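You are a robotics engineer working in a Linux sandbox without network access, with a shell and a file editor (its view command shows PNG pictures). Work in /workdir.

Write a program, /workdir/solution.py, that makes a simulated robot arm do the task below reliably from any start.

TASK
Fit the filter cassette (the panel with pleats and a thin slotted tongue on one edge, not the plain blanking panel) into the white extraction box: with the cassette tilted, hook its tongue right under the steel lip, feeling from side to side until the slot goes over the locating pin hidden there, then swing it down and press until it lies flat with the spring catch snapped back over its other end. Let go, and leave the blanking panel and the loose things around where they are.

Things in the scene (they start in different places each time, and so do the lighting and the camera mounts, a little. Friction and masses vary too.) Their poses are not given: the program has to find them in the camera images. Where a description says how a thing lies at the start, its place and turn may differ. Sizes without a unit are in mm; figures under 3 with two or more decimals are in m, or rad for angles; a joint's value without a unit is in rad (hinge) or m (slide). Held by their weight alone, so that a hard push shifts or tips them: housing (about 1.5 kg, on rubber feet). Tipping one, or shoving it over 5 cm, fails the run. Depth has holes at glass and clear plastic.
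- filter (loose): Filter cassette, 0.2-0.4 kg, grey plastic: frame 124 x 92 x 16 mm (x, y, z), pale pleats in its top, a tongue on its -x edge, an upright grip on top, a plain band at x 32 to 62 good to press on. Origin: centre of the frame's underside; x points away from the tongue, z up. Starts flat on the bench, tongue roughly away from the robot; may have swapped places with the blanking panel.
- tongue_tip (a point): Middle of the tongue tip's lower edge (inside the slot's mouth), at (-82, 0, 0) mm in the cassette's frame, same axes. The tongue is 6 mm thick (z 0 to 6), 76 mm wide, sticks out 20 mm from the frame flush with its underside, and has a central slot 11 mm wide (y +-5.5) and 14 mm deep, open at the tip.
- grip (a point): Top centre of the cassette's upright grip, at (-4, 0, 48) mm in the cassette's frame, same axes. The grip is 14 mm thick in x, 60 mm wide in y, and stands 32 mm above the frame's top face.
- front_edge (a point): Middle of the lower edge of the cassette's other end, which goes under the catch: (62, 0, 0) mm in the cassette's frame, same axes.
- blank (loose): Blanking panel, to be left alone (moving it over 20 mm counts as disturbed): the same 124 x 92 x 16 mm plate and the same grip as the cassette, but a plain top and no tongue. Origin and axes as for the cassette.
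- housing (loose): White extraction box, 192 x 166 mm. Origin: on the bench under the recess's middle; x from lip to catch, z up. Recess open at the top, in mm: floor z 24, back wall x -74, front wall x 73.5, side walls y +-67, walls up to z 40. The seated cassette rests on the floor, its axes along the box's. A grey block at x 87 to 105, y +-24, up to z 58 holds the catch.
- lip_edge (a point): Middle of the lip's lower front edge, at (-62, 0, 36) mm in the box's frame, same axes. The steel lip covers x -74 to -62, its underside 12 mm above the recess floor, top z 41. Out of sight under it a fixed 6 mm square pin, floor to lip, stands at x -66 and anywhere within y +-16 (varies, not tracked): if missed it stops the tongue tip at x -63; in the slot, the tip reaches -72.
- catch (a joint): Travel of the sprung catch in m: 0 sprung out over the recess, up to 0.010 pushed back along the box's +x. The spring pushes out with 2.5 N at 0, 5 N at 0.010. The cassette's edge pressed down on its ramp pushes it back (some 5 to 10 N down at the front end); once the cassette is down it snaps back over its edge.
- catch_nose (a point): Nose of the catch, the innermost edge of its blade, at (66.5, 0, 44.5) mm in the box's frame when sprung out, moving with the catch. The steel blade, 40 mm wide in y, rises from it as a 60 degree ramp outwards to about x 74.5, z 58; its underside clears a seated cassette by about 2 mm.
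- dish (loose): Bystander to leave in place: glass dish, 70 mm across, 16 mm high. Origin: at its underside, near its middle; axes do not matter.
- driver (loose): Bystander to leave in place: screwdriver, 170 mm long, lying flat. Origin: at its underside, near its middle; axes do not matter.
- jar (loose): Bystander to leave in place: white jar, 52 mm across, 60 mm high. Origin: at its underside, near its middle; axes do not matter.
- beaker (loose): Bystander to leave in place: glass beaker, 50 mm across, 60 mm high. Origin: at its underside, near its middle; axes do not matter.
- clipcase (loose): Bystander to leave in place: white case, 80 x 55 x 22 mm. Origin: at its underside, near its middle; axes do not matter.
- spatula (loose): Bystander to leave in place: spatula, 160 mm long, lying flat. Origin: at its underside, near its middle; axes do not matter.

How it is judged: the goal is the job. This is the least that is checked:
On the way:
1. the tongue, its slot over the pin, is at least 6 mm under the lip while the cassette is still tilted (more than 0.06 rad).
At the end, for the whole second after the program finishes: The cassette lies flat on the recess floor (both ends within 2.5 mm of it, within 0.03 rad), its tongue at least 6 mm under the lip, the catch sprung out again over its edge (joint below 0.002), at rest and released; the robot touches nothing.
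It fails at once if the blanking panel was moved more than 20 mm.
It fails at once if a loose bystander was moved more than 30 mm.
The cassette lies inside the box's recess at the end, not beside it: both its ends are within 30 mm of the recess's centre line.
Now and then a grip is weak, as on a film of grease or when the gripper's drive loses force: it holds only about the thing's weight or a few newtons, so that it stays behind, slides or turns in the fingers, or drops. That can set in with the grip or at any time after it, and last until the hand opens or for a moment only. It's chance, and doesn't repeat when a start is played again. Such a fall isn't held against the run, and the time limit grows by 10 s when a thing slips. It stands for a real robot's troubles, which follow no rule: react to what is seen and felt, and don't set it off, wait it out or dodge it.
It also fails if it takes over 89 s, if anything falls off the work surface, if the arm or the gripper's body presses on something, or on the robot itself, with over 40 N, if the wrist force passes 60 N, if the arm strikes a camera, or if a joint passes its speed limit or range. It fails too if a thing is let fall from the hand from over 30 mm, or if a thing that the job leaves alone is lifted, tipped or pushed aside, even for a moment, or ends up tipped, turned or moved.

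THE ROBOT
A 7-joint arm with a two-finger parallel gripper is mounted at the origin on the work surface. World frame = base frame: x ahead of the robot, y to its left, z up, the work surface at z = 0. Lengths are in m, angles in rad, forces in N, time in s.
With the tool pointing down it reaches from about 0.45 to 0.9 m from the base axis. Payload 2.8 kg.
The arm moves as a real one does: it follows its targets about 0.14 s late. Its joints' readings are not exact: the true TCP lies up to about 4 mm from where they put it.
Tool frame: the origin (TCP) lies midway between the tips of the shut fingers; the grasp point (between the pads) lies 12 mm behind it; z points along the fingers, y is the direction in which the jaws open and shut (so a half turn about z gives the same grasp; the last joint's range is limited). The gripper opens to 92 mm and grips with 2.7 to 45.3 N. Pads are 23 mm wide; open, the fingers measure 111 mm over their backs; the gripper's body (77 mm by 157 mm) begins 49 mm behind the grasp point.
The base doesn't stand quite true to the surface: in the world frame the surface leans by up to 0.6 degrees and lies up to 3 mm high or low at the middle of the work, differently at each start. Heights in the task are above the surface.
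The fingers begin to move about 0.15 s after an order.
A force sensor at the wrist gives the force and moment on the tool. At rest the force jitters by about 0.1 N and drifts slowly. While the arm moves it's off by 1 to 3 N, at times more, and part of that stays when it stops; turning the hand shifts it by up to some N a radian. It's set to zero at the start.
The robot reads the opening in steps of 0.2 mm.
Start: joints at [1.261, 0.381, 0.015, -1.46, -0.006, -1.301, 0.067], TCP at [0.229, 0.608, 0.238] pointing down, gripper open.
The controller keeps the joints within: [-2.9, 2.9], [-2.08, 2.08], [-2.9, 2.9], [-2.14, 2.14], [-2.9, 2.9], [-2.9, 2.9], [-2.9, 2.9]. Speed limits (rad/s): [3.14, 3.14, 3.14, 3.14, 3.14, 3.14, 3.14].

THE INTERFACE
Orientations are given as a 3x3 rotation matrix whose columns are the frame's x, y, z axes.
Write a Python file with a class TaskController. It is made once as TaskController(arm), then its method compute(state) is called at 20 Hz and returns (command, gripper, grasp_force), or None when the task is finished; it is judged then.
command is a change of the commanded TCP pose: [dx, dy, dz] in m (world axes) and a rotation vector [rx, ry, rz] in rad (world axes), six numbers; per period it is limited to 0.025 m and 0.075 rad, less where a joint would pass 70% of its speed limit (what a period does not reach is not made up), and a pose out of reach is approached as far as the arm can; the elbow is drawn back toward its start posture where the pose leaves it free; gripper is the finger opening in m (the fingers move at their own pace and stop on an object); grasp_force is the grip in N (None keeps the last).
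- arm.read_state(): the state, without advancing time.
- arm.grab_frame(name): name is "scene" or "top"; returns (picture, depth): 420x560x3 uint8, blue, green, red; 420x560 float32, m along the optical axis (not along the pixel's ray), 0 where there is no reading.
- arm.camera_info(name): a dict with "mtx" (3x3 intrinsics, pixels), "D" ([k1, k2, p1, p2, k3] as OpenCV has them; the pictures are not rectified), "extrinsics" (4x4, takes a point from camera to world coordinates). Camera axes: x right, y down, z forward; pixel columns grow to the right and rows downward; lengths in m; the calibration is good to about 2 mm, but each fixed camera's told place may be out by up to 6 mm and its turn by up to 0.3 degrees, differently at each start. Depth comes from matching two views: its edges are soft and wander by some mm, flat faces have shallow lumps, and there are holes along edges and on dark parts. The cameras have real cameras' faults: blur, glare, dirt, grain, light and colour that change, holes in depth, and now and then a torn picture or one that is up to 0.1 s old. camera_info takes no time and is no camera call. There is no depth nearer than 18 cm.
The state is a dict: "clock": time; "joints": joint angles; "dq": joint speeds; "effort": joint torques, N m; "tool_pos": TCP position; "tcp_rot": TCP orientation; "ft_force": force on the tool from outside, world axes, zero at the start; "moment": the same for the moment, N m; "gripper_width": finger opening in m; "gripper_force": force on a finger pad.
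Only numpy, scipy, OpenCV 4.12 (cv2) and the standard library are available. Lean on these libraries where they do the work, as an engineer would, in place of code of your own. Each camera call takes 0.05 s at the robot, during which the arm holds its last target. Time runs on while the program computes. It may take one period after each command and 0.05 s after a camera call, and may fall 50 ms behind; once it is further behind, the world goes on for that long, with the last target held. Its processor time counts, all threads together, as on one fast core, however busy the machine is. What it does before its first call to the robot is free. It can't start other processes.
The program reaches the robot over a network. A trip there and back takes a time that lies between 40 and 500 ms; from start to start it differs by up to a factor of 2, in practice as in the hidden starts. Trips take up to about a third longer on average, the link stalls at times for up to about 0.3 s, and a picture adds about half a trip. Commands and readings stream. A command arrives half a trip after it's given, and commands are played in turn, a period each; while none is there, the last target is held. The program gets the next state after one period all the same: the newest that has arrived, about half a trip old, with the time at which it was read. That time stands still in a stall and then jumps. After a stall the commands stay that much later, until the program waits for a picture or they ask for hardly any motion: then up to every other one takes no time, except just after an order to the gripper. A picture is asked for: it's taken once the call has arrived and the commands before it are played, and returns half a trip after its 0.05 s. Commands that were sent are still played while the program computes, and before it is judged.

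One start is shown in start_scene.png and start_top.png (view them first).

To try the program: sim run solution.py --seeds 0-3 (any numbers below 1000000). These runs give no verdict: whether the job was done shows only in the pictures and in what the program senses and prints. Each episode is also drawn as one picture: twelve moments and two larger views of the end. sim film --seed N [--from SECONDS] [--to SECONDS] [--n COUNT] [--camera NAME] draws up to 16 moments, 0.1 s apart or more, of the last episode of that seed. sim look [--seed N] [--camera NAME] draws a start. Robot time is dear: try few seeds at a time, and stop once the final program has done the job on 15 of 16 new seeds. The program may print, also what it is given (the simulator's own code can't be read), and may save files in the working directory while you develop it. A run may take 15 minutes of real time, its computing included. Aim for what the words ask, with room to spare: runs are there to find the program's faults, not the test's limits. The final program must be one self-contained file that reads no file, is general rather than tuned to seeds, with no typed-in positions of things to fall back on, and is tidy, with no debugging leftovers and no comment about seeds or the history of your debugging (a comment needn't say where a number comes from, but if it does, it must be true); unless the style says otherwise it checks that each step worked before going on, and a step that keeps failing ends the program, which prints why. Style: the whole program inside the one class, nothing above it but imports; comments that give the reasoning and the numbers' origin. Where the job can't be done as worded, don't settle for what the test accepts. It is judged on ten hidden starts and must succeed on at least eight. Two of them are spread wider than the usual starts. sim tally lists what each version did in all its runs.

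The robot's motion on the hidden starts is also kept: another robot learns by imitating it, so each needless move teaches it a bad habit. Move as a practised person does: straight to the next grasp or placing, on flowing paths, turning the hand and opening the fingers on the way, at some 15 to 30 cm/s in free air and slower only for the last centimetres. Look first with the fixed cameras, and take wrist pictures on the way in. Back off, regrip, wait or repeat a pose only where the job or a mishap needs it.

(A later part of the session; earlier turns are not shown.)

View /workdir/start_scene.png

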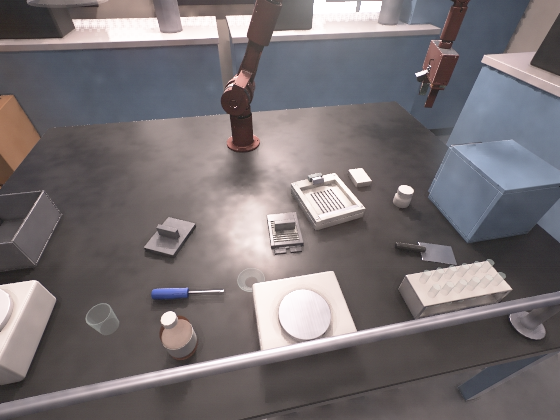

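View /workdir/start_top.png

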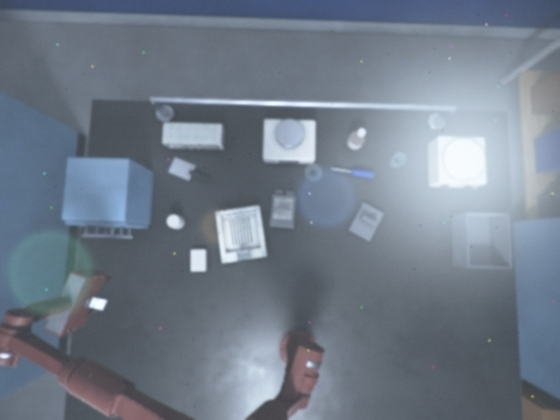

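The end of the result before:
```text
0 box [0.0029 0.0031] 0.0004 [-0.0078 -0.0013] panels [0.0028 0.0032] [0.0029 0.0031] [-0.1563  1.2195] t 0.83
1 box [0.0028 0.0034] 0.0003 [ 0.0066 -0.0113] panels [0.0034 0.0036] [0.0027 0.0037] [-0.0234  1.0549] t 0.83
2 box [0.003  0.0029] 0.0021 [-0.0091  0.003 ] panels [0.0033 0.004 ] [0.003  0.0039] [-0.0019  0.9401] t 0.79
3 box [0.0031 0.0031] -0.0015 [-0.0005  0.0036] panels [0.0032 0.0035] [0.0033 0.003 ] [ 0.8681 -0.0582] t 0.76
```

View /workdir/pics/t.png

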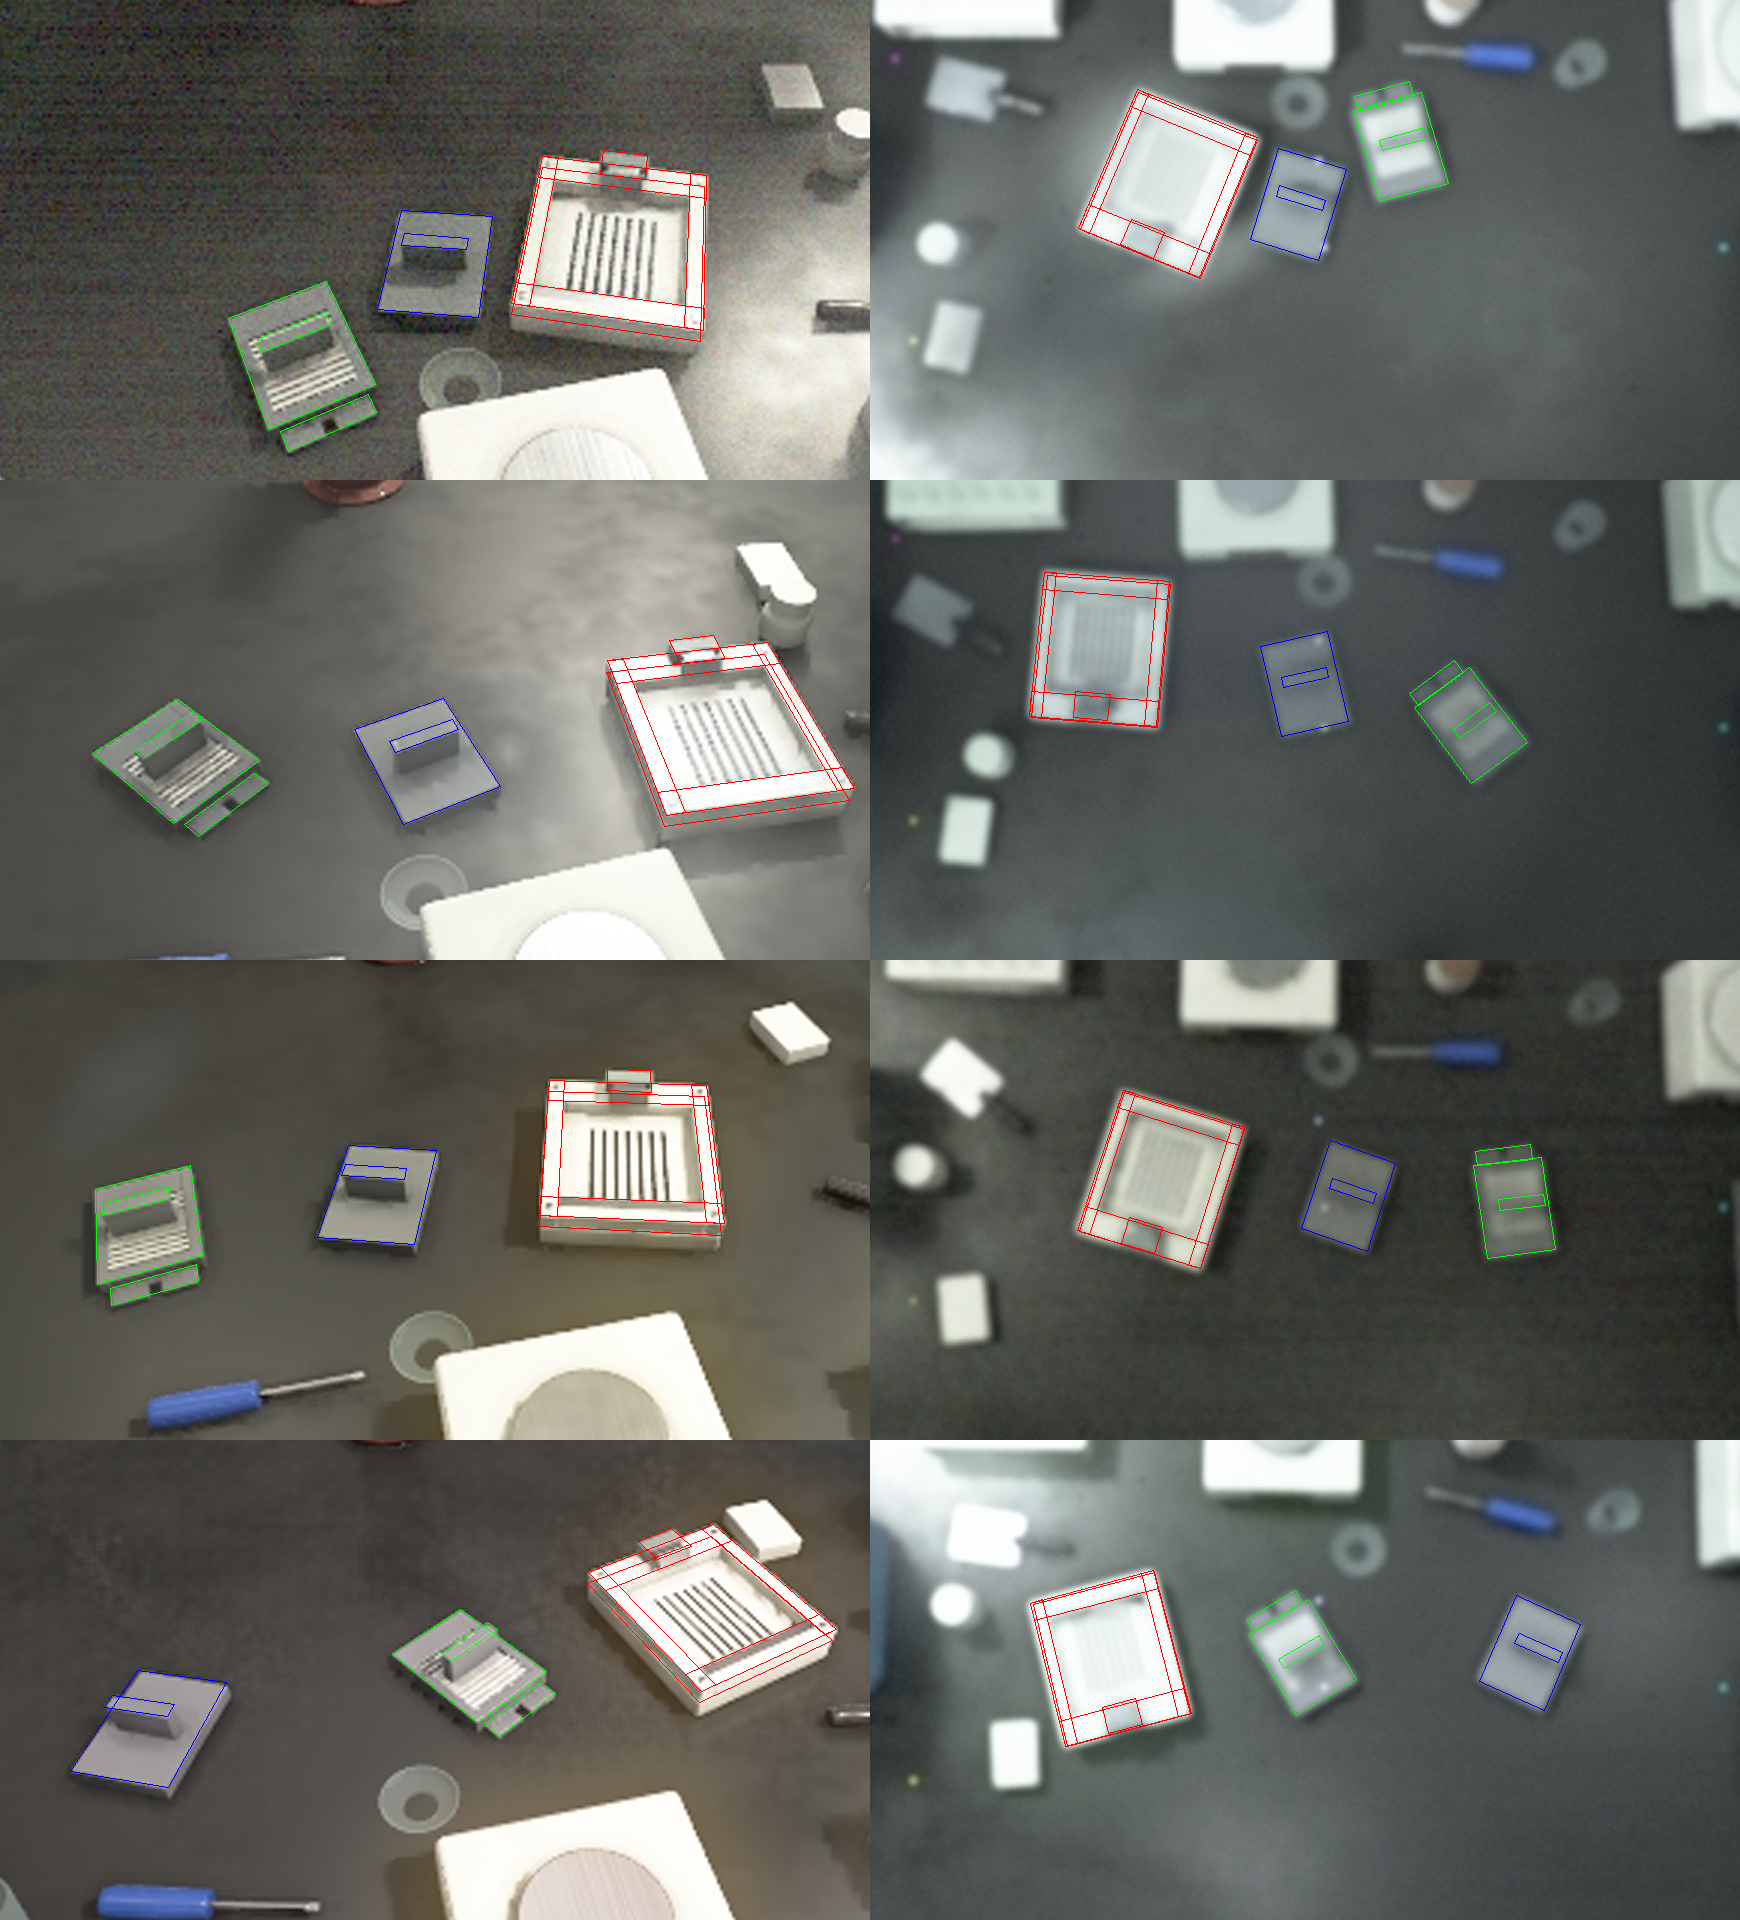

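```bash
cd /workdir; cat > p_move.py <<'E'
    # ---------------------------------------------------------------- moving

    def _hand(self):
        pose = np.eye(4)
        pose[:3, :3], pose[:3, 3] = self.state["tcp_rot"], self.state["tool_pos"]
        return pose

    def _command(self, target):
        step = np.r_[target[:3, 3] - self.target[:3, 3], self._turn(self.target, target)]
        self.target = target
        return step, self.opening, self.GRIP_FORCE

    def _hold(self, periods):
        for _ in range(periods):
            yield self._command(self.target)

    def _path(self, vias, goal, start_speed=0.0, end_speed=0.0, turning=(0.0, 0.8)):
        """Hand poses, one per period, along a spline that is drawn toward the via points.

        The hand turns within the given shares of the way. It moves at up to 0.3 m/s, slower in
        bends, with no more than 0.6 m/s^2.
        """
        start = self.target
        points = np.array([start[:3, 3], *vias, goal[:3, 3]])
        degree = min(3, len(points) - 1)
        knots = np.r_[[0] * degree, np.linspace(0, 1, len(points) - degree + 1), [1] * degree]
        curve = BSpline(knots, points, degree)(np.linspace(0, 1, 200))
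        way = np.r_[0, np.cumsum(np.linalg.norm(np.diff(curve, axis=0), axis=1) + 1e-7)]
        share = np.clip((way / way[-1] - turning[0]) / (turning[1] - turning[0]), 0, 1)
        turn = np.outer(share ** 2 * (3 - 2 * share), self._turn(start, goal))
        bend = np.linalg.norm(np.gradient(np.gradient(curve, way, axis=0), way, axis=0), axis=1)
        spin = np.linalg.norm(np.gradient(turn, way, axis=0), axis=1)
        limit = np.minimum(0.3, np.minimum(np.sqrt(0.9 / (bend + 1e-6)), 1.0 / (spin + 1e-6)))
        limit[[0, -1]] = start_speed, end_speed
        speed = np.sqrt(np.min(limit ** 2 + 2 * 0.6 * np.abs(way[:, None] - way), axis=1))
        times = np.r_[0, np.cumsum(2 * np.diff(way) / (speed[1:] + speed[:-1]))]
        for time in np.linspace(0, times[-1], int(times[-1] / self.PERIOD) + 2)[1:]:
            sample = [np.interp(time, times, column) for column in np.c_[curve, turn].T]
            pose = self._pose(rotvec=sample[3:]) @ start
            pose[:3, 3] = sample[:3]
            yield pose

E
cat > p_exp.py <<'E'
    PERIOD=0.05; GRIP_FORCE=45.0
    def __init__(self, arm):
        self.arm=arm; self.job=self._run(); self.opening=0.092; self.phase='start'
    def compute(self,state):
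        self.state=state
        return next(self.job,None)
    def _run(self):
        self.target=self._hand()
        self._survey()
        G=np.array([[0,-1,0,-.004],[-1,0,0,0],[0,0,-1,.025],[0,0,0,1]])
        self.frame=B=self.bench@self.box
        g=self.bench@self.cassette@G; up=np.array([0,0,1.])
        self.opening=.05
        mid=(self.target[:3,3]+g[:3,3])/2; mid[:2]*=max(1,.55/np.hypot(*mid[:2])); mid[2]=.2
        for p in self._path([mid,g[:3,3]+.13*up,g[:3,3]+.06*up],g): yield self._command(p)
        self.phase='close';self.opening=0
        yield from self._hold(22)
        self.in_hand=self._pose([.082,0,0])@G
        H=lambda t,a:B@self._pose(t,[0,-a,0])@self.in_hand
        tip=np.array([-.046,0,.040]);a=.31
        h=H(tip,a);self.phase='carry'
        for p in self._path([g[:3,3]+.06*up,g[:3,3]+.11*up,h[:3,3]+.06*up,h[:3,3]+.03*up],h,turning=(.15,.85)): yield self._command(p)
        self.phase='hover'
        yield from self._hold(12)
        f0=self.state['ft_force'].copy()
        F=lambda:B[:3,:3].T@(self.state['ft_force']-f0)
        self.phase='down'
        while F()[2]<4 and tip[2]>.01:
            tip[2]-=.0005; yield self._command(H(tip,a))
        self.phase='h';yield from self._hold(10)
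        self.phase='up'
        while F()[2]>2.5 and tip[2]<.04:
            tip[2]+=.0002; yield self._command(H(tip,a))
        self.phase='h';yield from self._hold(8)
        self.phase='fwd'
        while F()[0]<4 and tip[0]>-.085:
            tip[0]-=.0005; yield self._command(H(tip,a))
        self.phase='h';yield from self._hold(10)
        for d in (1,-1):
            self.phase='sweep'
            while d*tip[1]<.017 and -d*F()[1]<6:
                tip[1]+=d*.0005;tip[0]+=np.clip((F()[0]-4)*.00002,-.0003,.0003); yield self._command(H(tip,a))
            self.phase='h';yield from self._hold(8)
E
cat > p_dev.py <<'E'

_Base=TaskController
import pickle,time,os,sys
np.set_printoptions(precision=4,suppress=True,linewidth=200,legacy='1.25')
class _Arm:
    def __init__(s,a): s.a=a; s.d={'scene':[],'top':[],'log':[]}
    def read_state(s): return s.a.read_state()
    def camera_info(s,n): s.d[n+'_info']=s.a.camera_info(n); return s.d[n+'_info']
    def grab_frame(s,n):
        f=s.a.grab_frame(n); s.d[n].append(f); return f
class TaskController(_Base):
    def __init__(s,arm): super().__init__(_Arm(arm)); s._ph=None
    def dbg(s,*a): print(*[np.round(np.array(x,float),4) if not isinstance(x,str) else x for x in a])
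    def compute(s,st):
        r=super().compute(st)
        ph=getattr(s,'phase',None)
        if ph is None:
            g=s.job;n=[]
            while g is not None and hasattr(g,'gi_code'): n.append(g.gi_code.co_name); g=g.gi_yieldfrom
            ph=''.join(x for x in n if x not in('_run','_attempt'))
        s.arm.d['log'].append(dict(st=st,ph=ph,target=s.target.copy(),frame=getattr(s,'frame',None),in_hand=getattr(s,'in_hand',None),zero=np.array(getattr(s,'zero',np.zeros(6)))))
        if r is None or st['clock']>86 and len(s.arm.d['log'])%20==0:
            tag='%06d'%(abs(s.arm.d['top_info']['extrinsics'][:3,3].sum())*1e6%1e6)
            pickle.dump(s.arm.d,open('/workdir/data/run_%s.pkl'%tag,'wb')); print('TAG',tag)
        return r
E
cat > go.sh <<'E'
#!/bin/bash
# go.sh program seeds : run with logging, file the logs by seed
cat $1 p_dev.py $3 > dev.py
sim run dev.py --seeds $2 | tee last.txt
awk '/^seed/{s=$2; sub(":","",s)} /TAG/{print "mv data/run_"$2".pkl data/s"s".pkl"}' last.txt | sort -u | sh
E
cat > lg.py <<'E'
import numpy as np,pickle,sys
from scipy.spatial.transform import Rotation as R
L=pickle.load(open(f'data/s{sys.argv[1]}.pkl','rb'))['log']
t0,t1,k=float(sys.argv[2]),float(sys.argv[3]),int(sys.argv[4])
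f=lambda v,p='%6.1f':''.join(p%x for x in v)
for i,l in list(enumerate(L))[::k]:
    s=l['st']
    if not t0<=s['clock']<=t1: continue
    B=l['frame'] if l['frame'] is not None else L[-1]['frame'];I=np.linalg.inv(l['in_hand'] if l['in_hand'] is not None else L[-1]['in_hand']);Bi=np.linalg.inv(B)
    H=np.eye(4);H[:3,:3]=s['tcp_rot'];H[:3,3]=s['tool_pos']
    c=Bi@l['target']@I;m=Bi@H@I;z=l['zero']
    print('%5.2f %-12s'%(s['clock'],l['ph'][:12]),'c',f(c[:3,3]*1e3),'%4.0f'%(R.from_matrix(c[:3,:3]).as_rotvec()[1]*1e3),'m',f(m[:3,3]*1e3),f(R.from_matrix(m[:3,:3]).as_rotvec()*1e3,'%5.0f'),'F',f(Bi[:3,:3]@(s['ft_force']-z[:3]),'%5.1f'),'M',f(Bi[:3,:3]@(s['moment']-z[3:])*1e3,'%5.0f'),'w%.1f g%.0f'%(s['gripper_width']*1e3,s['gripper_force']))
E
chmod +x go.sh; cat p_head.py p_see.py p_move.py p_exp.py > exp.py; ./go.sh exp.py 0; python3 lg.py 0 0 9 3;  python3 lg.py 0 9 40 2
```

```text
seed 0: ran (22.92 s, 0.33 s of it while the program computed)
  peaks (forces smoothed over 0.04 s; joint_speed as a share of its limit): {'wrist_N': 8.43, 'joint_speed': 0.38}
  printed:
    box [0.0029 0.0031] 0.0004 [-0.0078 -0.0013]
    panels [0.0028 0.0032] [0.0029 0.0031] [-0.1563  1.2195]
    TAG 641176
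seed 0 drawn, picture: /workdir/pics/film_5_0.png
1 run
 0.00 start        c  404.2-291.0 204.6    2 m  406.8-292.6 204.9     7    2   32 F   0.0  0.0  0.0 M     2    4   -5 w91.6 g0
 0.72 start        c  396.4-286.3 203.9    2 m  406.8-292.6 205.0     7    2   32 F   0.0  0.0  0.0 M   -10    2   -9 w91.6 g0
 0.90 start        c  376.0-274.3 201.9    2 m  404.7-291.6 206.3     4    2   37 F   0.7  0.4 -0.2 M    -9  -46   -6 w81.2 g0
 1.05 start        c  344.5-255.7 198.8    2 m  393.3-285.4 204.8     5    5   36 F   0.7 -0.6  0.4 M    -5  -49  -11 w52.8 g0
 1.20 start        c  307.3-233.9 195.1    2 m  370.9-272.5 202.4     6    5   40 F  -0.1 -1.9 -0.5 M    -5  -25   -5 w50.1 g0
 1.35 start        c  270.4-212.3 191.3    2 m  338.3-253.8 199.5     6    6   53 F   1.9 -1.5 -2.5 M     2  -18    7 w50.0 g0
 1.50 start        c  234.1-190.7 187.5    1 m  301.2-232.4 196.1     5    6   78 F   0.3 -1.7 -0.1 M    -3  -29    3 w50.0 g0
 1.65 start        c  198.5-169.0 183.5    1 m  264.3-210.7 192.4     5    6  112 F   0.7 -1.0  2.0 M   -10  -19    4 w50.0 g0
 1.81 start        c  163.5-146.9 179.6    1 m  226.1-187.9 188.4     4    6  157 F   1.9 -0.6 -1.4 M     3  -29   -6 w50.0 g0
 1.95 start        c  129.2-124.4 175.5    1 m  192.4-167.2 184.7     3    6  202 F  -1.1 -0.4 -0.9 M     9  -49    7 w50.0 g0
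 2.10 start        c   95.8-101.3 171.3    1 m  157.5-145.2 180.7     3    6  254 F   1.9  0.3  1.6 M    19  -53   -3 w50.0 g0
 2.26 start        c   63.1 -77.2 166.9    1 m  121.6-121.4 176.4     2    6  313 F   1.1 -0.8  1.6 M    23  -72   15 w50.0 g0
 2.40 start        c   31.3 -52.2 162.3    1 m   90.2 -99.5 172.4     1    6  367 F   1.7  1.0 -1.4 M    27  -76    1 w50.0 g0
 2.55 start        c    0.2 -26.1 157.4    0 m   57.6 -75.5 169.7    -2    7  423 F   2.7  0.9  0.2 M    39  -80    5 w50.0 g0
 2.71 start        c  -30.1   1.3 152.2    0 m   24.3 -49.0 165.1    -2    8  479 F   3.4 -0.2 -1.5 M    40 -107   11 w50.0 g0
 2.86 start        c  -59.7  30.1 146.4    0 m   -5.0 -20.9 158.2    -0    3  527 F   2.2  2.3  0.4 M    39 -111    9 w50.0 g0
 3.00 start        c  -88.6  60.4 139.9    0 m  -32.1   6.0 152.6     1   -1  568 F   3.3  4.4  1.1 M    52  -98   30 w50.0 g0
 3.16 start        c -116.8  92.0 132.3    0 m  -63.0  36.2 146.6    -0   -1  606 F   3.9  2.1 -0.9 M    65 -118   -2 w50.0 g0
 3.29 start        c -144.6 124.7 122.7    0 m  -88.5  63.0 140.7    -1   -1  630 F   2.5  1.8 -0.4 M    65 -122    6 w50.0 g0
 3.44 start        c -171.8 157.3 109.5    0 m -116.6  94.4 133.1    -2   -1  648 F   3.6  2.0  1.5 M    60 -128    8 w50.0 g0
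 3.61 start        c -196.5 186.8  88.4    0 m -147.9 132.1 122.3    -1   -1  652 F   3.9  1.1 -2.5 M    75 -130    3 w50.0 g0
 3.75 start        c -210.3 203.3  58.7    0 m -173.4 162.6 109.0    -1   -0  652 F   3.3  2.0  0.1 M    70 -126   -2 w50.0 g0
 3.90 start        c -214.0 207.7  26.4    0 m -198.7 192.2  87.6     0    5  648 F   2.2  2.5 -1.4 M    59  -93   15 w50.0 g0
 4.06 start        c -214.4 208.1   6.6    0 m -212.9 208.7  56.7     1    6  646 F   2.6  2.8  1.9 M    80 -120    1 w50.0 g0
 4.21 start        c -214.5 208.2  -0.0    0 m -217.3 212.6  28.2     1    7  647 F   2.0  2.0  0.5 M    82 -110    5 w50.0 g0
 4.35 close        c -214.5 208.2  -0.0    0 m -216.7 211.1   9.9    -2    4  649 F   2.9  2.4 -1.3 M    78 -133    8 w50.0 g0
 4.49 close        c -214.5 208.2  -0.0    0 m -215.7 208.9   2.7    -2    2  652 F   3.4  1.4 -0.4 M    59 -127    7 w50.0 g0
 4.66 close        c -214.5 208.2  -0.0    0 m -215.5 205.8   0.9    -2    3  656 F   3.2  1.6 -0.1 M    33 -140    5 w22.1 g0
 4.81 close        c -214.5 208.2  -0.0    0 m -215.9 206.3   0.5    -2    2  654 F   6.1  1.2  7.7 M    67 -756   10 w13.8 g45
 4.96 close        c -214.5 208.2  -0.0    0 m -216.0 206.4   0.5    -2    1  653 F   5.6  0.8  7.2 M    25 -642  -63 w13.8 g45
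 5.11 close        c -214.5 208.2  -0.0    0 m -216.0 206.4   0.5    -2    1  653 F   5.7  0.9  7.4 M    28 -644  -64 w13.8 g45
 5.25 close        c -214.5 208.2  -0.0    0 m -216.0 206.4   0.5    -2    1  653 F   5.7  1.0  7.3 M    29 -626  -54 w13.8 g45
 5.40 carry        c -214.4 208.2   3.0    0 m -216.1 206.4   0.5    -2    1  653 F   5.8  0.8  7.3 M    47 -639  -58 w13.8 g45
 5.55 carry        c -214.3 208.0  18.6    0 m -216.1 206.4   0.5    -2    1  653 F   4.5  0.9  4.7 M    51 -447  -43 w13.8 g45
 5.70 carry        c -213.3 206.5  47.5    0 m -215.4 207.2   2.6    -2    1  653 F   3.1  2.2 -3.5 M    74 -108   10 w13.8 g45
 5.86 carry        c -206.9 197.3  78.0   -4 m -211.4 208.8  19.6    -3   -8  652 F   3.8  3.1 -4.5 M   107 -192  -12 w13.8 g45
 6.00 carry        c -192.3 176.7  94.5  -28 m -214.0 208.0  49.8    -1    2  648 F   1.6  0.3 -1.7 M    70  -33   16 w13.8 g45
 6.15 carry        c -171.1 148.8 100.6  -83 m -207.8 200.0  77.7    -1   -3  632 F   3.8  2.5 -1.8 M   132  -63    4 w13.8 g45
 6.30 carry        c -149.7 124.1 100.8 -148 m -192.7 178.7  93.5    -2  -32  573 F   3.6  5.0 -2.5 M    99  -60   14 w13.8 g45
 6.45 carry        c -127.2 100.3  98.8 -212 m -172.5 151.2  99.5    -2  -85  465 F   2.6  0.7 -4.1 M    32   24   14 w13.8 g45
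 6.60 carry        c -101.2  72.9  95.3 -270 m -151.0 123.2 102.2    -4 -144  339 F   2.5  1.9 -3.5 M   -27  106   19 w13.8 g45
 6.76 carry        c  -75.1  41.8  90.8 -305 m -126.9  97.9 100.1    -4 -210  196 F   0.7  1.3 -2.0 M    18  213    9 w13.8 g45
 6.89 carry        c  -55.9  14.7  83.0 -310 m -104.5  73.5  97.0    -3 -258   90 F  -0.1  0.7 -0.4 M     8  272    6 w13.8 g45
 7.04 carry        c  -47.1   1.7  66.5 -310 m  -79.7  42.8  92.5    -3 -290   19 F  -0.4  0.8 -2.3 M    -9  333    1 w13.8 g45
 7.20 carry        c  -46.0  -0.0  46.7 -310 m  -61.5  14.3  85.0    -5 -296    3 F   1.0 -0.3 -1.7 M   -71  298  -28 w13.8 g45
 7.36 carry        c  -46.0  -0.0  40.0 -310 m  -51.6   2.2  64.9    -3 -301    4 F  -0.2 -0.7 -2.0 M   -33  316  -25 w13.8 g45
 7.50 hover        c  -46.0  -0.0  40.0 -310 m  -48.7   0.6  47.7    -0 -305    2 F   0.5 -0.3 -3.2 M     5  377  -13 w13.8 g45
 7.66 hover        c  -46.0  -0.0  40.0 -310 m  -47.7  -0.6  41.3    -1 -307    1 F   0.1  0.1 -3.1 M     1  374  -10 w13.8 g45
 7.80 hover        c  -46.0  -0.0  40.0 -310 m  -47.8  -0.6  40.6    -1 -306    1 F  -0.1 -0.4 -2.8 M     2  359   -9 w13.8 g45
 7.94 hover        c  -46.0  -0.0  40.0 -310 m  -47.8  -0.3  40.1    -0 -307    1 F   0.0 -0.3 -2.6 M     8  367   -6 w13.8 g45
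 8.09 down         c  -46.0  -0.0  38.5 -310 m  -47.8  -0.0  39.6     0 -307    0 F   0.0 -0.3 -2.6 M     1  362  -15 w13.8 g45
 8.25 down         c  -46.0  -0.0  37.0 -310 m  -47.8   0.1  39.0     1 -308    0 F  -0.2  0.1 -2.7 M     6  361   -3 w13.8 g45
 8.40 down         c  -46.0  -0.0  35.5 -310 m  -47.9   0.1  38.2     0 -307    0 F  -0.0  0.1 -2.4 M    10  357   -4 w13.8 g45
 8.55 down         c  -46.0  -0.0  34.0 -310 m  -48.0  -0.0  37.4    -0 -306    0 F  -0.1  0.0 -2.9 M     3  357    6 w13.8 g45
 8.70 down         c  -46.0  -0.0  32.5 -310 m  -48.2  -0.2  36.6    -1 -305    0 F  -0.1  0.2 -2.7 M    31  357    0 w13.8 g45
 8.86 down         c  -46.0  -0.0  31.0 -310 m  -48.3  -0.3  35.6    -2 -305    0 F   0.2 -0.0 -3.2 M    20  351    5 w13.8 g45
 9.01 down         c  -46.0  -0.0  29.5 -310 m  -48.2  -0.2  33.6    -1 -305    0 F  -0.1 -0.0 -2.3 M    23  343   -5 w13.8 g45
 9.10 down         c  -46.0  -0.0  28.5 -310 m  -48.1  -0.2  32.4    -1 -306    0 F   0.3  0.2 -2.8 M     9  340    1 w13.8 g45
 9.20 down         c  -46.0  -0.0  27.5 -310 m  -48.0  -0.1  31.1    -1 -306    0 F  -0.2  0.2 -2.9 M    24  370   -9 w13.8 g45
 9.30 down         c  -46.0  -0.0  26.5 -310 m  -48.0  -0.1  30.0    -0 -306    0 F  -0.0  0.1 -2.9 M    -1  356    2 w13.8 g45
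 9.41 down         c  -46.0  -0.0  25.5 -310 m  -48.0  -0.1  28.8    -0 -306    0 F   0.1 -0.0 -2.3 M     6  369  -13 w13.8 g45
 9.45 down         c  -46.0  -0.0  24.5 -310 m  -48.0  -0.0  28.4    -0 -306    0 F  -0.0 -0.1 -2.5 M    -3  347    6 w13.8 g45
 9.59 down         c  -46.0  -0.0  23.5 -310 m  -48.0  -0.1  26.9    -0 -306    0 F  -0.5 -0.1 -2.5 M    14  357    2 w13.8 g45
 9.70 down         c  -46.0  -0.0  22.5 -310 m  -48.0  -0.1  25.8    -0 -306    0 F  -0.1 -0.0 -2.8 M     6  376    1 w13.8 g45
 9.79 down         c  -46.0  -0.0  21.5 -310 m  -48.0  -0.0  24.9    -0 -306    0 F   0.2 -0.0 -2.7 M    20  344    3 w13.8 g45
 9.90 down         c  -46.0  -0.0  20.5 -310 m  -48.0  -0.0  24.0    -0 -306   -1 F   0.9 -0.2 -1.0 M    36  286   -1 w13.8 g45
10.00 h            c  -46.0  -0.0  20.0 -310 m  -48.1  -0.2  23.7    -0 -306   -4 F   1.2 -0.0  1.6 M   100  142   -9 w13.8 g45
10.10 h            c  -46.0  -0.0  20.0 -310 m  -48.2  -0.4  23.4    -1 -306   -2 F   1.5  0.2  4.6 M   109   65  -33 w13.8 g45
10.21 h            c  -46.0  -0.0  20.0 -310 m  -47.9  -0.4  22.9    -0 -307   -1 F   2.0 -0.1  6.4 M    33   94  -40 w13.8 g45
10.29 h            c  -46.0  -0.0  20.0 -310 m  -47.8  -0.4  22.8    -0 -307   -0 F   1.6  0.2  6.7 M    44   95  -46 w13.8 g45
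10.39 h            c  -46.0  -0.0  20.0 -310 m  -47.7  -0.4  22.7    -0 -307   -0 F   1.7 -0.0  6.8 M    34   98  -51 w13.8 g45
10.50 up           c  -46.0  -0.0  20.2 -310 m  -47.7  -0.4  22.7     0 -308    0 F   1.7 -0.0  7.2 M    17   79  -46 w13.8 g45
10.60 up           c  -46.0  -0.0  20.6 -310 m  -47.6  -0.4  22.6     0 -308    0 F   1.8  0.0  7.5 M    41   63  -53 w13.9 g45
10.71 up           c  -46.0  -0.0  21.0 -310 m  -47.6  -0.4  22.5     0 -308    0 F   2.0  0.2  7.7 M    71   11  -43 w13.9 g45
10.81 up           c  -46.0  -0.0  21.4 -310 m  -47.6  -0.4  22.5     0 -308    0 F   2.4  0.4  8.1 M    86  -52  -33 w13.9 g45
10.88 up           c  -46.0  -0.0  21.8 -310 m  -47.5  -0.5  22.4     0 -308    0 F   2.5  0.3  8.2 M    83  -62  -36 w13.9 g45
10.99 up           c  -46.0  -0.0  22.2 -310 m  -47.5  -0.5  22.4     1 -309    0 F   2.2  0.1  7.8 M    30    7  -43 w13.9 g45
11.10 up           c  -46.0  -0.0  22.6 -310 m  -47.5  -0.4  22.4     1 -309    0 F   1.7  0.0  7.5 M   -22   87  -35 w13.9 g45
11.20 up           c  -46.0  -0.0  23.0 -310 m  -47.5  -0.4  22.4     1 -309    0 F   1.8 -0.2  7.5 M   -20   93  -53 w13.9 g45
11.31 up           c  -46.0  -0.0  23.4 -310 m  -47.5  -0.4  22.5     1 -309    0 F   1.8  0.1  6.9 M    16   92  -36 w13.9 g45
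11.40 up           c  -46.0  -0.0  23.8 -310 m  -47.6  -0.4  22.6     1 -309   -0 F   1.8  0.2  6.4 M    21   91  -35 w13.8 g45
11.51 up           c  -46.0  -0.0  24.2 -310 m  -47.8  -0.4  22.8     1 -308   -0 F   1.7  0.1  5.6 M    51   75  -24 w13.8 g45
11.60 up           c  -46.0  -0.0  24.6 -310 m  -47.9  -0.4  22.9     1 -308   -1 F   1.8  0.2  5.2 M    60   73  -39 w13.8 g45
11.70 up           c  -46.0  -0.0  25.0 -310 m  -48.1  -0.4  23.1     0 -307   -1 F   1.7  0.4  4.3 M    76   56  -43 w13.8 g45
11.80 up           c  -46.0  -0.0  25.4 -310 m  -48.3  -0.3  23.4    -0 -306   -0 F   0.4 -0.5  1.7 M   -61  328   -6 w13.8 g45
11.90 h            c  -46.0  -0.0  25.6 -310 m  -48.3  -0.2  23.6    -0 -306    4 F  -0.6 -0.3 -0.5 M   -63  454   18 w13.8 g45
12.00 h            c  -46.0  -0.0  25.6 -310 m  -47.8   0.4  23.8     1 -308    2 F  -0.5 -0.0 -2.2 M    -8  418    7 w13.8 g45
12.10 h            c  -46.0  -0.0  25.6 -310 m  -47.3   0.6  24.1     1 -309    1 F   0.0 -0.0 -3.1 M     6  344   -5 w13.8 g45
12.20 h            c  -46.0  -0.0  25.6 -310 m  -47.3   0.6  24.6     1 -308    1 F  -0.2  0.1 -2.7 M     9  362   -3 w13.8 g45
12.29 fwd          c  -46.5  -0.0  25.6 -310 m  -47.4   0.5  25.0     1 -308    1 F   0.1 -0.2 -3.0 M     0  356    4 w13.8 g45
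12.40 fwd          c  -47.5  -0.0  25.6 -310 m  -47.4   0.5  25.3     0 -308    0 F   0.3 -0.1 -2.9 M     2  357   -0 w13.8 g45
12.51 fwd          c  -48.5  -0.0  25.6 -310 m  -47.4   0.4  25.5     0 -308    0 F   0.2 -0.5 -3.0 M    -2  354  -10 w13.8 g45
12.60 fwd          c  -49.5  -0.0  25.6 -310 m  -47.5   0.8  25.5     1 -308    0 F   0.1 -0.4 -2.8 M     1  346  -11 w13.8 g45
12.71 fwd          c  -50.5  -0.0  25.6 -310 m  -48.9   0.6  26.4     0 -307   -0 F   0.0  0.4 -2.7 M     3  365   -4 w13.8 g45
12.80 fwd          c  -51.5  -0.0  25.6 -310 m  -50.4   0.2  27.5    -1 -305   -0 F   0.3 -0.2 -2.7 M     5  358    6 w13.8 g45
12.89 fwd          c  -52.5  -0.0  25.6 -310 m  -51.6  -0.0  27.5    -1 -305    0 F   0.1  0.1 -2.9 M    15  353    7 w13.8 g45
13.00 fwd          c  -53.5  -0.0  25.6 -310 m  -52.6  -0.0  27.0    -1 -305    0 F  -0.2  0.3 -2.8 M    19  356   10 w13.8 g45
13.10 fwd          c  -54.5  -0.0  25.6 -310 m  -53.6  -0.0  26.6    -1 -306    0 F  -0.0 -0.5 -3.0 M     5  367   -1 w13.8 g45
13.20 fwd          c  -55.5  -0.0  25.6 -310 m  -54.6  -0.0  26.3    -0 -306    0 F   0.1 -0.1 -2.6 M     7  351    1 w13.8 g45
13.30 fwd          c  -56.5  -0.0  25.6 -310 m  -55.6  -0.0  26.2    -0 -306    0 F  -0.3 -0.0 -3.2 M    10  356   -2 w13.8 g45
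13.39 fwd          c  -57.5  -0.0  25.6 -310 m  -56.5  -0.0  26.1    -0 -306    0 F  -0.1 -0.1 -2.9 M    19  341   -6 w13.8 g45
13.50 fwd          c  -58.5  -0.0  25.6 -310 m  -57.6  -0.0  26.1    -0 -306    0 F   0.4 -0.1 -3.0 M     9  358  -16 w13.8 g45
13.59 fwd          c  -59.5  -0.0  25.6 -310 m  -58.5  -0.0  26.1    -0 -306    0 F   0.0 -0.1 -3.2 M     8  368  -10 w13.8 g45
13.70 fwd          c  -60.5  -0.0  25.6 -310 m  -59.6  -0.0  26.1    -0 -306    0 F   0.0  0.0 -2.9 M    16  345   -5 w13.8 g45
13.80 fwd          c  -61.5  -0.0  25.6 -310 m  -60.6  -0.0  26.1    -0 -306    0 F   0.1  0.4 -2.5 M     5  359   -2 w13.8 g45
13.90 fwd          c  -62.5  -0.0  25.6 -310 m  -61.6  -0.1  26.1    -0 -306    0 F   0.3  0.2 -2.7 M     3  351   -4 w13.8 g45
14.01 fwd          c  -63.5  -0.0  25.6 -310 m  -62.7  -0.0  26.1    -0 -306    0 F   0.3 -0.0 -2.5 M    -1  369   -8 w13.8 g45
14.10 fwd          c  -64.5  -0.0  25.6 -310 m  -63.6  -0.0  26.1    -0 -306    0 F   0.4 -0.2 -2.3 M    13  358   -9 w13.8 g45
14.20 fwd          c  -65.5  -0.0  25.6 -310 m  -64.6  -0.1  26.1    -0 -306    0 F   0.1 -0.2 -2.8 M    -0  365   -9 w13.8 g45
14.29 fwd          c  -66.5  -0.0  25.6 -310 m  -65.5  -0.1  26.1    -0 -306    0 F   0.1 -0.3 -2.7 M    -1  370   12 w13.8 g45
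14.39 fwd          c  -67.5  -0.0  25.6 -310 m  -66.5  -0.1  26.1    -0 -306    0 F  -0.0  0.0 -2.8 M    -1  355    3 w13.8 g45
14.50 fwd          c  -68.5  -0.0  25.6 -310 m  -67.6  -0.1  26.1    -0 -306    0 F   0.1 -0.4 -2.6 M    -6  355  -16 w13.8 g45
14.61 fwd          c  -69.5  -0.0  25.6 -310 m  -68.7  -0.1  26.1    -0 -306    0 F  -0.0  0.1 -2.7 M    -3  356   10 w13.8 g45
14.70 fwd          c  -70.5  -0.0  25.6 -310 m  -69.6  -0.1  26.1    -0 -306    0 F   0.0 -0.2 -3.1 M   -24  341   -9 w13.8 g45
14.78 fwd          c  -71.5  -0.0  25.6 -310 m  -70.4  -0.1  26.1    -0 -306    0 F   0.1 -0.2 -2.5 M    -7  358    2 w13.8 g45
14.90 fwd          c  -72.5  -0.0  25.6 -310 m  -70.8  -0.1  25.9     0 -308   -3 F   1.5 -0.1 -2.6 M   -54   75  -21 w13.8 g45
15.01 fwd          c  -73.5  -0.0  25.6 -310 m  -70.9  -0.1  25.7     1 -310   -2 F   2.8  0.0 -2.4 M   -27 -193  -39 w13.8 g45
15.10 fwd          c  -74.5  -0.0  25.6 -310 m  -71.0  -0.1  25.7     2 -312   -0 F   3.2 -1.0 -2.1 M  -145 -263  -64 w13.8 g45
15.20 h            c  -74.5  -0.0  25.6 -310 m  -71.2  -0.1  25.5     2 -314   -0 F   5.6 -0.0 -1.4 M   -10 -834  -88 w13.8 g45
15.30 h            c  -74.5  -0.0  25.6 -310 m  -71.3  -0.2  25.2     3 -315    0 F   6.9  0.1 -1.3 M    33-1109  -98 w13.8 g45
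15.40 h            c  -74.5  -0.0  25.6 -310 m  -71.3  -0.3  25.0     3 -316    0 F   7.3  0.2 -1.1 M    36-1196 -111 w13.8 g45
15.51 h            c  -74.5  -0.0  25.6 -310 m  -71.3  -0.3  24.9     3 -316    1 F   7.5  0.3 -1.1 M    73-1213 -112 w13.8 g45
15.60 h            c  -74.5  -0.0  25.6 -310 m  -71.3  -0.3  24.9     3 -316    1 F   7.2  0.4 -1.1 M    67-1203 -106 w13.8 g45
15.70 sweep        c  -74.4   1.0  25.6 -310 m  -71.3  -0.3  24.9     3 -316    1 F   7.5  0.3 -1.0 M    86-1224 -107 w13.8 g45
15.80 sweep        c  -74.2   2.0  25.6 -310 m  -71.3  -0.3  24.9     3 -317    1 F   7.6  0.3 -1.0 M    85-1269 -125 w13.8 g45
15.91 sweep        c  -74.1   3.0  25.6 -310 m  -71.4  -0.3  24.9     3 -317    1 F   8.1 -0.1 -0.7 M    38-1360 -115 w13.8 g45
16.01 sweep        c  -73.9   4.0  25.6 -310 m  -71.4  -0.2  24.8     3 -317    1 F   8.8 -0.3 -0.4 M   -39-1469 -133 w13.8 g45
16.10 sweep        c  -73.8   5.0  25.6 -310 m  -71.9  -0.1  24.9     2 -316    2 F   6.8 -1.5 -1.5 M  -229-1138 -140 w13.8 g45
16.21 sweep        c  -73.7   6.0  25.6 -310 m  -72.1   0.1  24.8     1 -316    3 F   7.0 -1.5 -0.9 M  -296-1176 -130 w13.8 g45
16.29 sweep        c  -73.6   7.0  25.6 -310 m  -72.1   0.3  24.6     1 -316    4 F   7.0 -2.2 -0.3 M  -438-1160 -143 w13.8 g45
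16.40 sweep        c  -73.4   8.0  25.6 -310 m  -72.0   0.5  24.7    -0 -316    7 F   7.2 -2.4 -0.2 M  -514-1076 -160 w13.8 g45
16.50 sweep        c  -73.3   9.0  25.6 -310 m  -72.0   0.8  24.8    -1 -315   10 F   6.6 -3.6 -0.4 M  -620-1050 -155 w13.8 g45
16.60 sweep        c  -73.2  10.0  25.6 -310 m  -72.0   1.2  24.9    -2 -315   11 F   6.5 -3.8 -0.4 M  -690 -990 -144 w13.8 g45
16.70 sweep        c  -73.1  11.0  25.6 -310 m  -72.0   1.7  25.1    -3 -314   12 F   6.5 -4.5 -0.4 M  -759 -940 -148 w13.8 g45
16.80 sweep        c  -73.0  12.0  25.6 -310 m  -71.9   2.1  25.2    -3 -314   13 F   5.9 -5.0 -0.2 M  -840 -899 -109 w13.8 g45
16.90 sweep        c  -73.0  13.0  25.6 -310 m  -72.0   2.6  25.4    -4 -313   14 F   5.4 -5.4 -0.1 M  -915 -847 -110 w13.8 g45
17.00 sweep        c  -72.9  14.0  25.6 -310 m  -72.0   2.9  25.6    -5 -312   14 F   5.5 -5.7 -0.3 M -1050 -798 -107 w13.8 g45
17.09 sweep        c  -72.9  15.0  25.6 -310 m  -72.4   3.5  25.6    -6 -311   14 F   5.0 -5.2  0.2 M  -909 -744 -125 w13.8 g45
17.19 sweep        c  -72.8  16.0  25.6 -310 m  -72.8   4.0  25.6    -7 -309   14 F   5.2 -5.4 -0.1 M  -962 -760 -127 w13.8 g45
17.30 sweep        c  -72.8  17.0  25.6 -310 m  -73.2   4.5  25.6    -8 -308   14 F   5.5 -5.6 -0.3 M  -967 -725 -149 w13.8 g45
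17.40 h            c  -72.8  17.0  25.6 -310 m  -73.5   5.1  25.6    -9 -307   15 F   4.5 -5.7 -0.9 M -1019 -541 -129 w13.8 g45
17.50 h            c  -72.8  17.0  25.6 -310 m  -73.7   5.9  25.7    -9 -306   15 F   3.7 -6.0 -1.3 M -1043 -378 -108 w13.8 g45
17.60 h            c  -72.8  17.0  25.6 -310 m  -74.0   6.6  25.7    -9 -306   15 F   3.4 -5.9 -1.9 M -1036 -307 -117 w13.8 g45
17.70 h            c  -72.8  17.0  25.6 -310 m  -74.0   6.9  25.7    -9 -306   15 F   3.6 -5.9 -1.5 M -1058 -306 -103 w13.8 g45
17.80 sweep        c  -72.8  16.0  25.6 -310 m  -74.0   7.0  25.7    -9 -306   15 F   3.4 -6.1 -1.4 M -1063 -326 -108 w13.8 g45
17.90 sweep        c  -72.8  15.0  25.6 -310 m  -74.1   7.0  25.7    -9 -306   14 F   3.5 -6.1 -1.4 M -1060 -327 -111 w13.8 g45
18.01 sweep        c  -72.8  14.0  25.6 -310 m  -74.1   7.0  25.7    -9 -306   15 F   3.6 -6.0 -1.3 M -1067 -356 -116 w13.8 g45
18.10 sweep        c  -72.9  13.0  25.6 -310 m  -74.1   7.1  25.7    -9 -306   14 F   3.6 -6.0 -1.5 M -1084 -351  -88 w13.8 g45
18.21 sweep        c  -72.9  12.0  25.6 -310 m  -74.1   7.2  25.7    -9 -306   13 F   3.6 -6.0 -1.6 M -1091 -312  -60 w13.8 g45
18.30 sweep        c  -72.9  11.0  25.6 -310 m  -74.1   7.1  25.7    -9 -306   12 F   3.4 -5.6 -1.9 M  -992 -381  -34 w13.8 g45
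18.38 sweep        c  -72.9  10.0  25.6 -310 m  -74.2   7.1  25.8    -8 -306   11 F   3.5 -5.2 -2.6 M  -904 -387  -14 w13.8 g45
18.50 sweep        c  -73.0   9.0  25.6 -310 m  -74.2   7.1  25.9    -7 -306   10 F   3.7 -4.1 -3.0 M  -747 -394  -10 w13.8 g45
18.58 sweep        c  -73.0   8.0  25.6 -310 m  -74.3   7.1  25.9    -7 -306    9 F   3.8 -4.0 -2.8 M  -692 -443   -3 w13.8 g45
18.69 sweep        c  -73.0   7.0  25.6 -310 m  -74.3   7.0  25.9    -6 -306    8 F   4.1 -3.4 -2.6 M  -579 -487  -10 w13.8 g45
18.80 sweep        c  -73.0   6.0  25.6 -310 m  -74.4   7.0  25.9    -5 -307    6 F   4.3 -3.2 -2.4 M  -500 -503   -7 w13.8 g45
18.89 sweep        c  -73.0   5.0  25.6 -310 m  -74.4   6.9  25.9    -3 -307    4 F   3.9 -2.8 -2.6 M  -524 -505    1 w13.8 g45
19.01 sweep        c  -73.0   4.0  25.6 -310 m  -74.5   6.9  25.9    -1 -308    2 F   3.7 -2.0 -3.1 M  -427 -459  -50 w13.8 g45
19.10 sweep        c  -73.0   3.0  25.6 -310 m  -74.5   6.8  25.9     0 -308    1 F   3.4 -1.7 -3.1 M  -350 -395  -27 w13.8 g45
19.21 sweep        c  -73.0   2.0  25.6 -310 m  -74.5   6.8  25.9     2 -309   -0 F   3.3 -1.1 -3.2 M  -207 -326  -39 w13.8 g45
19.30 sweep        c  -73.0   1.0  25.6 -310 m  -74.6   6.6  25.9     3 -309   -3 F   4.3  0.1 -2.5 M    22 -506    3 w13.8 g45
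19.41 sweep        c  -73.0  -0.0  25.6 -310 m  -74.6   6.2  25.8     4 -309   -5 F   4.5  1.3 -2.8 M   242 -601   72 w13.8 g45
19.50 sweep        c  -73.0  -1.0  25.6 -310 m  -74.6   4.9  25.7     3 -309   -4 F   4.2  1.1 -2.7 M   265 -575   24 w13.8 g45
19.60 sweep        c  -73.0  -2.0  25.6 -310 m  -74.7   3.3  25.8     3 -308   -3 F   4.2  0.8 -3.1 M   269 -617   -7 w13.8 g45
19.71 sweep        c  -73.0  -3.0  25.6 -310 m  -74.7   1.5  25.8     2 -308   -2 F   4.7  1.4 -2.7 M   284 -637  -22 w13.8 g45
19.81 sweep        c  -72.9  -4.0  25.6 -310 m  -74.7   0.6  25.8     2 -307   -2 F   5.1  2.2 -2.2 M   463 -776  -50 w13.8 g45
19.91 sweep        c  -72.9  -5.0  25.6 -310 m  -74.8  -0.3  25.8     2 -307   -3 F   5.4  2.6 -2.0 M   499 -801  -95 w13.8 g45
20.00 sweep        c  -72.8  -6.0  25.6 -310 m  -74.8  -1.0  25.8     2 -307   -4 F   5.3  2.4 -2.1 M   563 -835 -128 w13.8 g45
20.08 sweep        c  -72.8  -7.0  25.6 -310 m  -74.8  -1.6  25.7     2 -307   -5 F   5.3  2.6 -2.5 M   597 -802 -146 w13.8 g45
20.21 sweep        c  -72.7  -8.0  25.6 -310 m  -74.9  -1.9  25.7     3 -308   -6 F   5.7  4.0 -1.4 M   800 -857 -124 w13.8 g45
20.30 sweep        c  -72.7  -9.0  25.6 -310 m  -75.0  -2.1  25.6     3 -308   -7 F   5.7  3.9 -1.4 M   797 -828 -111 w13.8 g45
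20.40 sweep        c  -72.6 -10.0  25.6 -310 m  -75.6  -2.8  25.7     3 -307   -7 F   5.2  3.8 -1.8 M   748 -766  -57 w13.8 g45
20.51 sweep        c  -72.6 -11.0  25.6 -310 m  -76.0  -3.3  25.7     2 -307   -8 F   5.1  4.0 -2.0 M   780 -750  -11 w13.8 g45
20.60 sweep        c  -72.5 -12.0  25.6 -310 m  -76.3  -3.6  25.7     2 -307   -9 F   4.9  4.0 -1.6 M   781 -810    9 w13.8 g45
20.70 sweep        c  -72.5 -13.0  25.6 -310 m  -76.5  -4.2  25.7     3 -307   -9 F   4.7  4.2 -2.2 M   828 -699   30 w13.8 g45
20.81 sweep        c  -72.5 -14.0  25.6 -310 m  -76.8  -4.7  25.8     3 -307  -10 F   5.5  4.7 -1.2 M   865 -770   48 w13.8 g45
20.88 sweep        c  -72.4 -15.0  25.6 -310 m  -77.0  -5.0  25.8     3 -307  -10 F   5.1  4.5 -1.3 M   837 -782   79 w13.8 g45
21.00 sweep        c  -72.4 -16.0  25.6 -310 m  -77.3  -5.6  26.0     3 -306  -11 F   5.6  4.9 -0.9 M   877 -809   88 w13.8 g45
21.11 sweep        c  -72.3 -17.0  25.6 -310 m  -77.6  -6.1  26.1     4 -306  -12 F   5.0  4.5 -0.3 M   892 -821   80 w13.8 g45
21.18 h            c  -72.3 -17.0  25.6 -310 m  -77.8  -6.6  26.2     4 -306  -12 F   5.4  5.0 -0.5 M   936 -804   80 w13.8 g45
21.30 h            c  -72.3 -17.0  25.6 -310 m  -78.3  -7.2  26.2     6 -304  -11 F   5.6  4.5 -0.8 M   915 -798   91 w13.8 g45
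21.40 h            c  -72.3 -17.0  25.6 -310 m  -78.6  -7.8  26.3     7 -303  -11 F   5.3  4.5 -0.5 M   925 -755   75 w13.8 g45
21.49 h            c  -72.3 -17.0  25.6 -310 m  -78.7  -8.1  26.3     7 -303  -11 F   5.3  5.0 -0.7 M   928 -757   96 w13.8 g45
```

View /workdir/pics/film_5_0.png

```bash
cd /workdir; ls . data pics; sim tally
```

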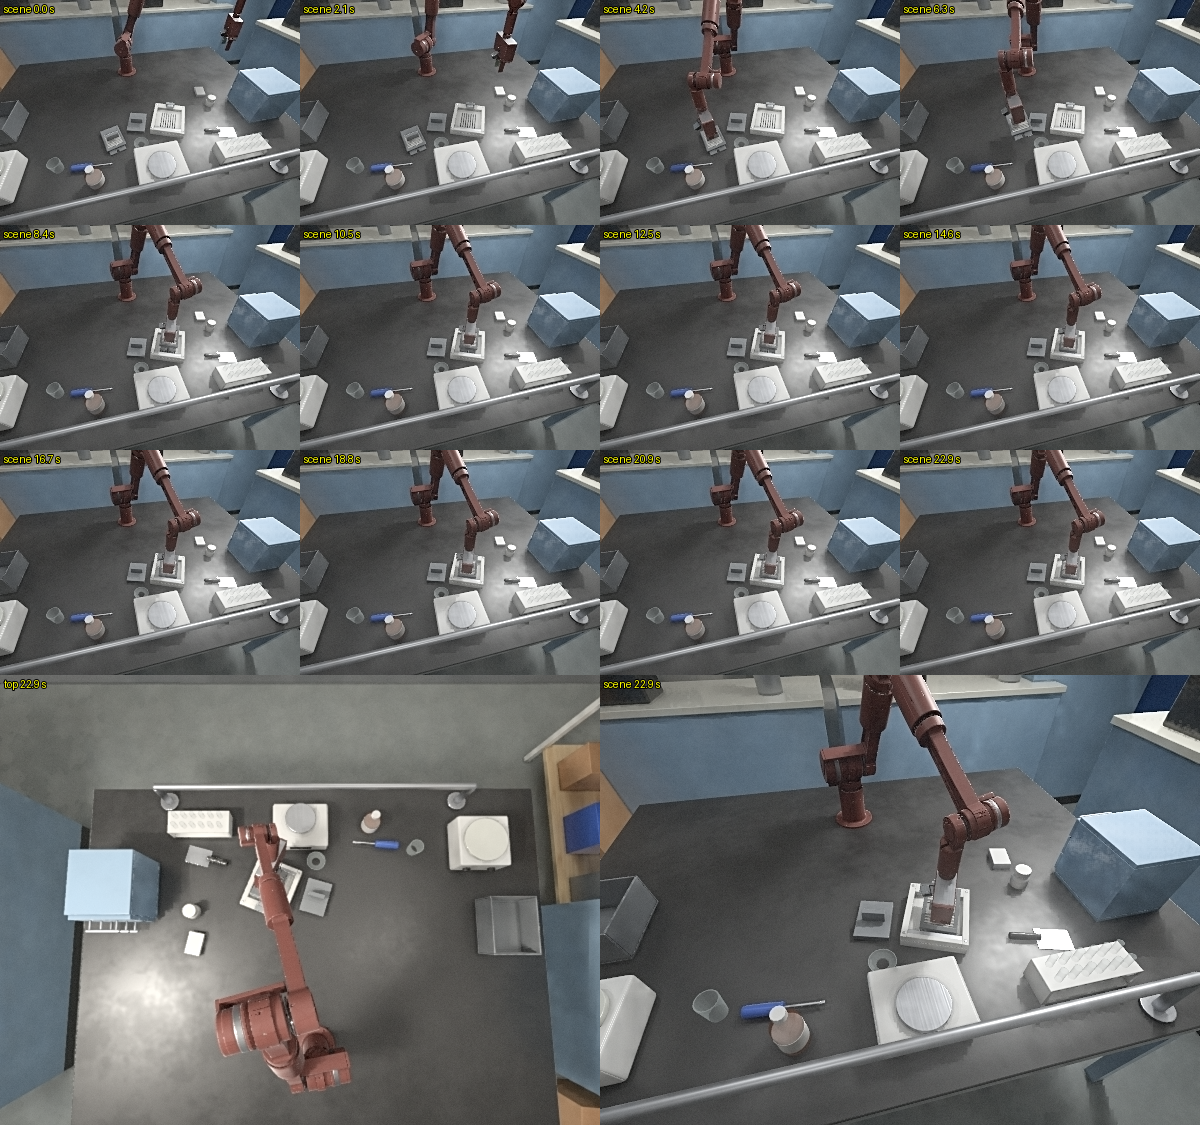

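```text
.:
data
dev.py
exp.py
go.sh
grab.py
last.txt
lg.py
p_dev.py
p_exp.py
p_head.py
p_move.py
p_see.py
pics
r.py
start_scene.png
start_top.png
tsee.py
v.py

data:
s0.pkl
s1.pkl
s2.pkl
s3.pkl

pics:
film_5_0.png
look_1.png
r.png
t.png
v0.png
v1.png
v2.png
v3.png
version 1, grab.py: 4 runs, on seeds 0-3; peak wrist force 0 N, highest fall 0 mm, largest shift of a thing to be left alone 0 mm
version 2, dev.py: 1 runs, on seeds 0; peak wrist force 8 N, highest fall 0 mm, largest shift of a thing to be left alone 0 mm
The program as it stands hasn't run.
```

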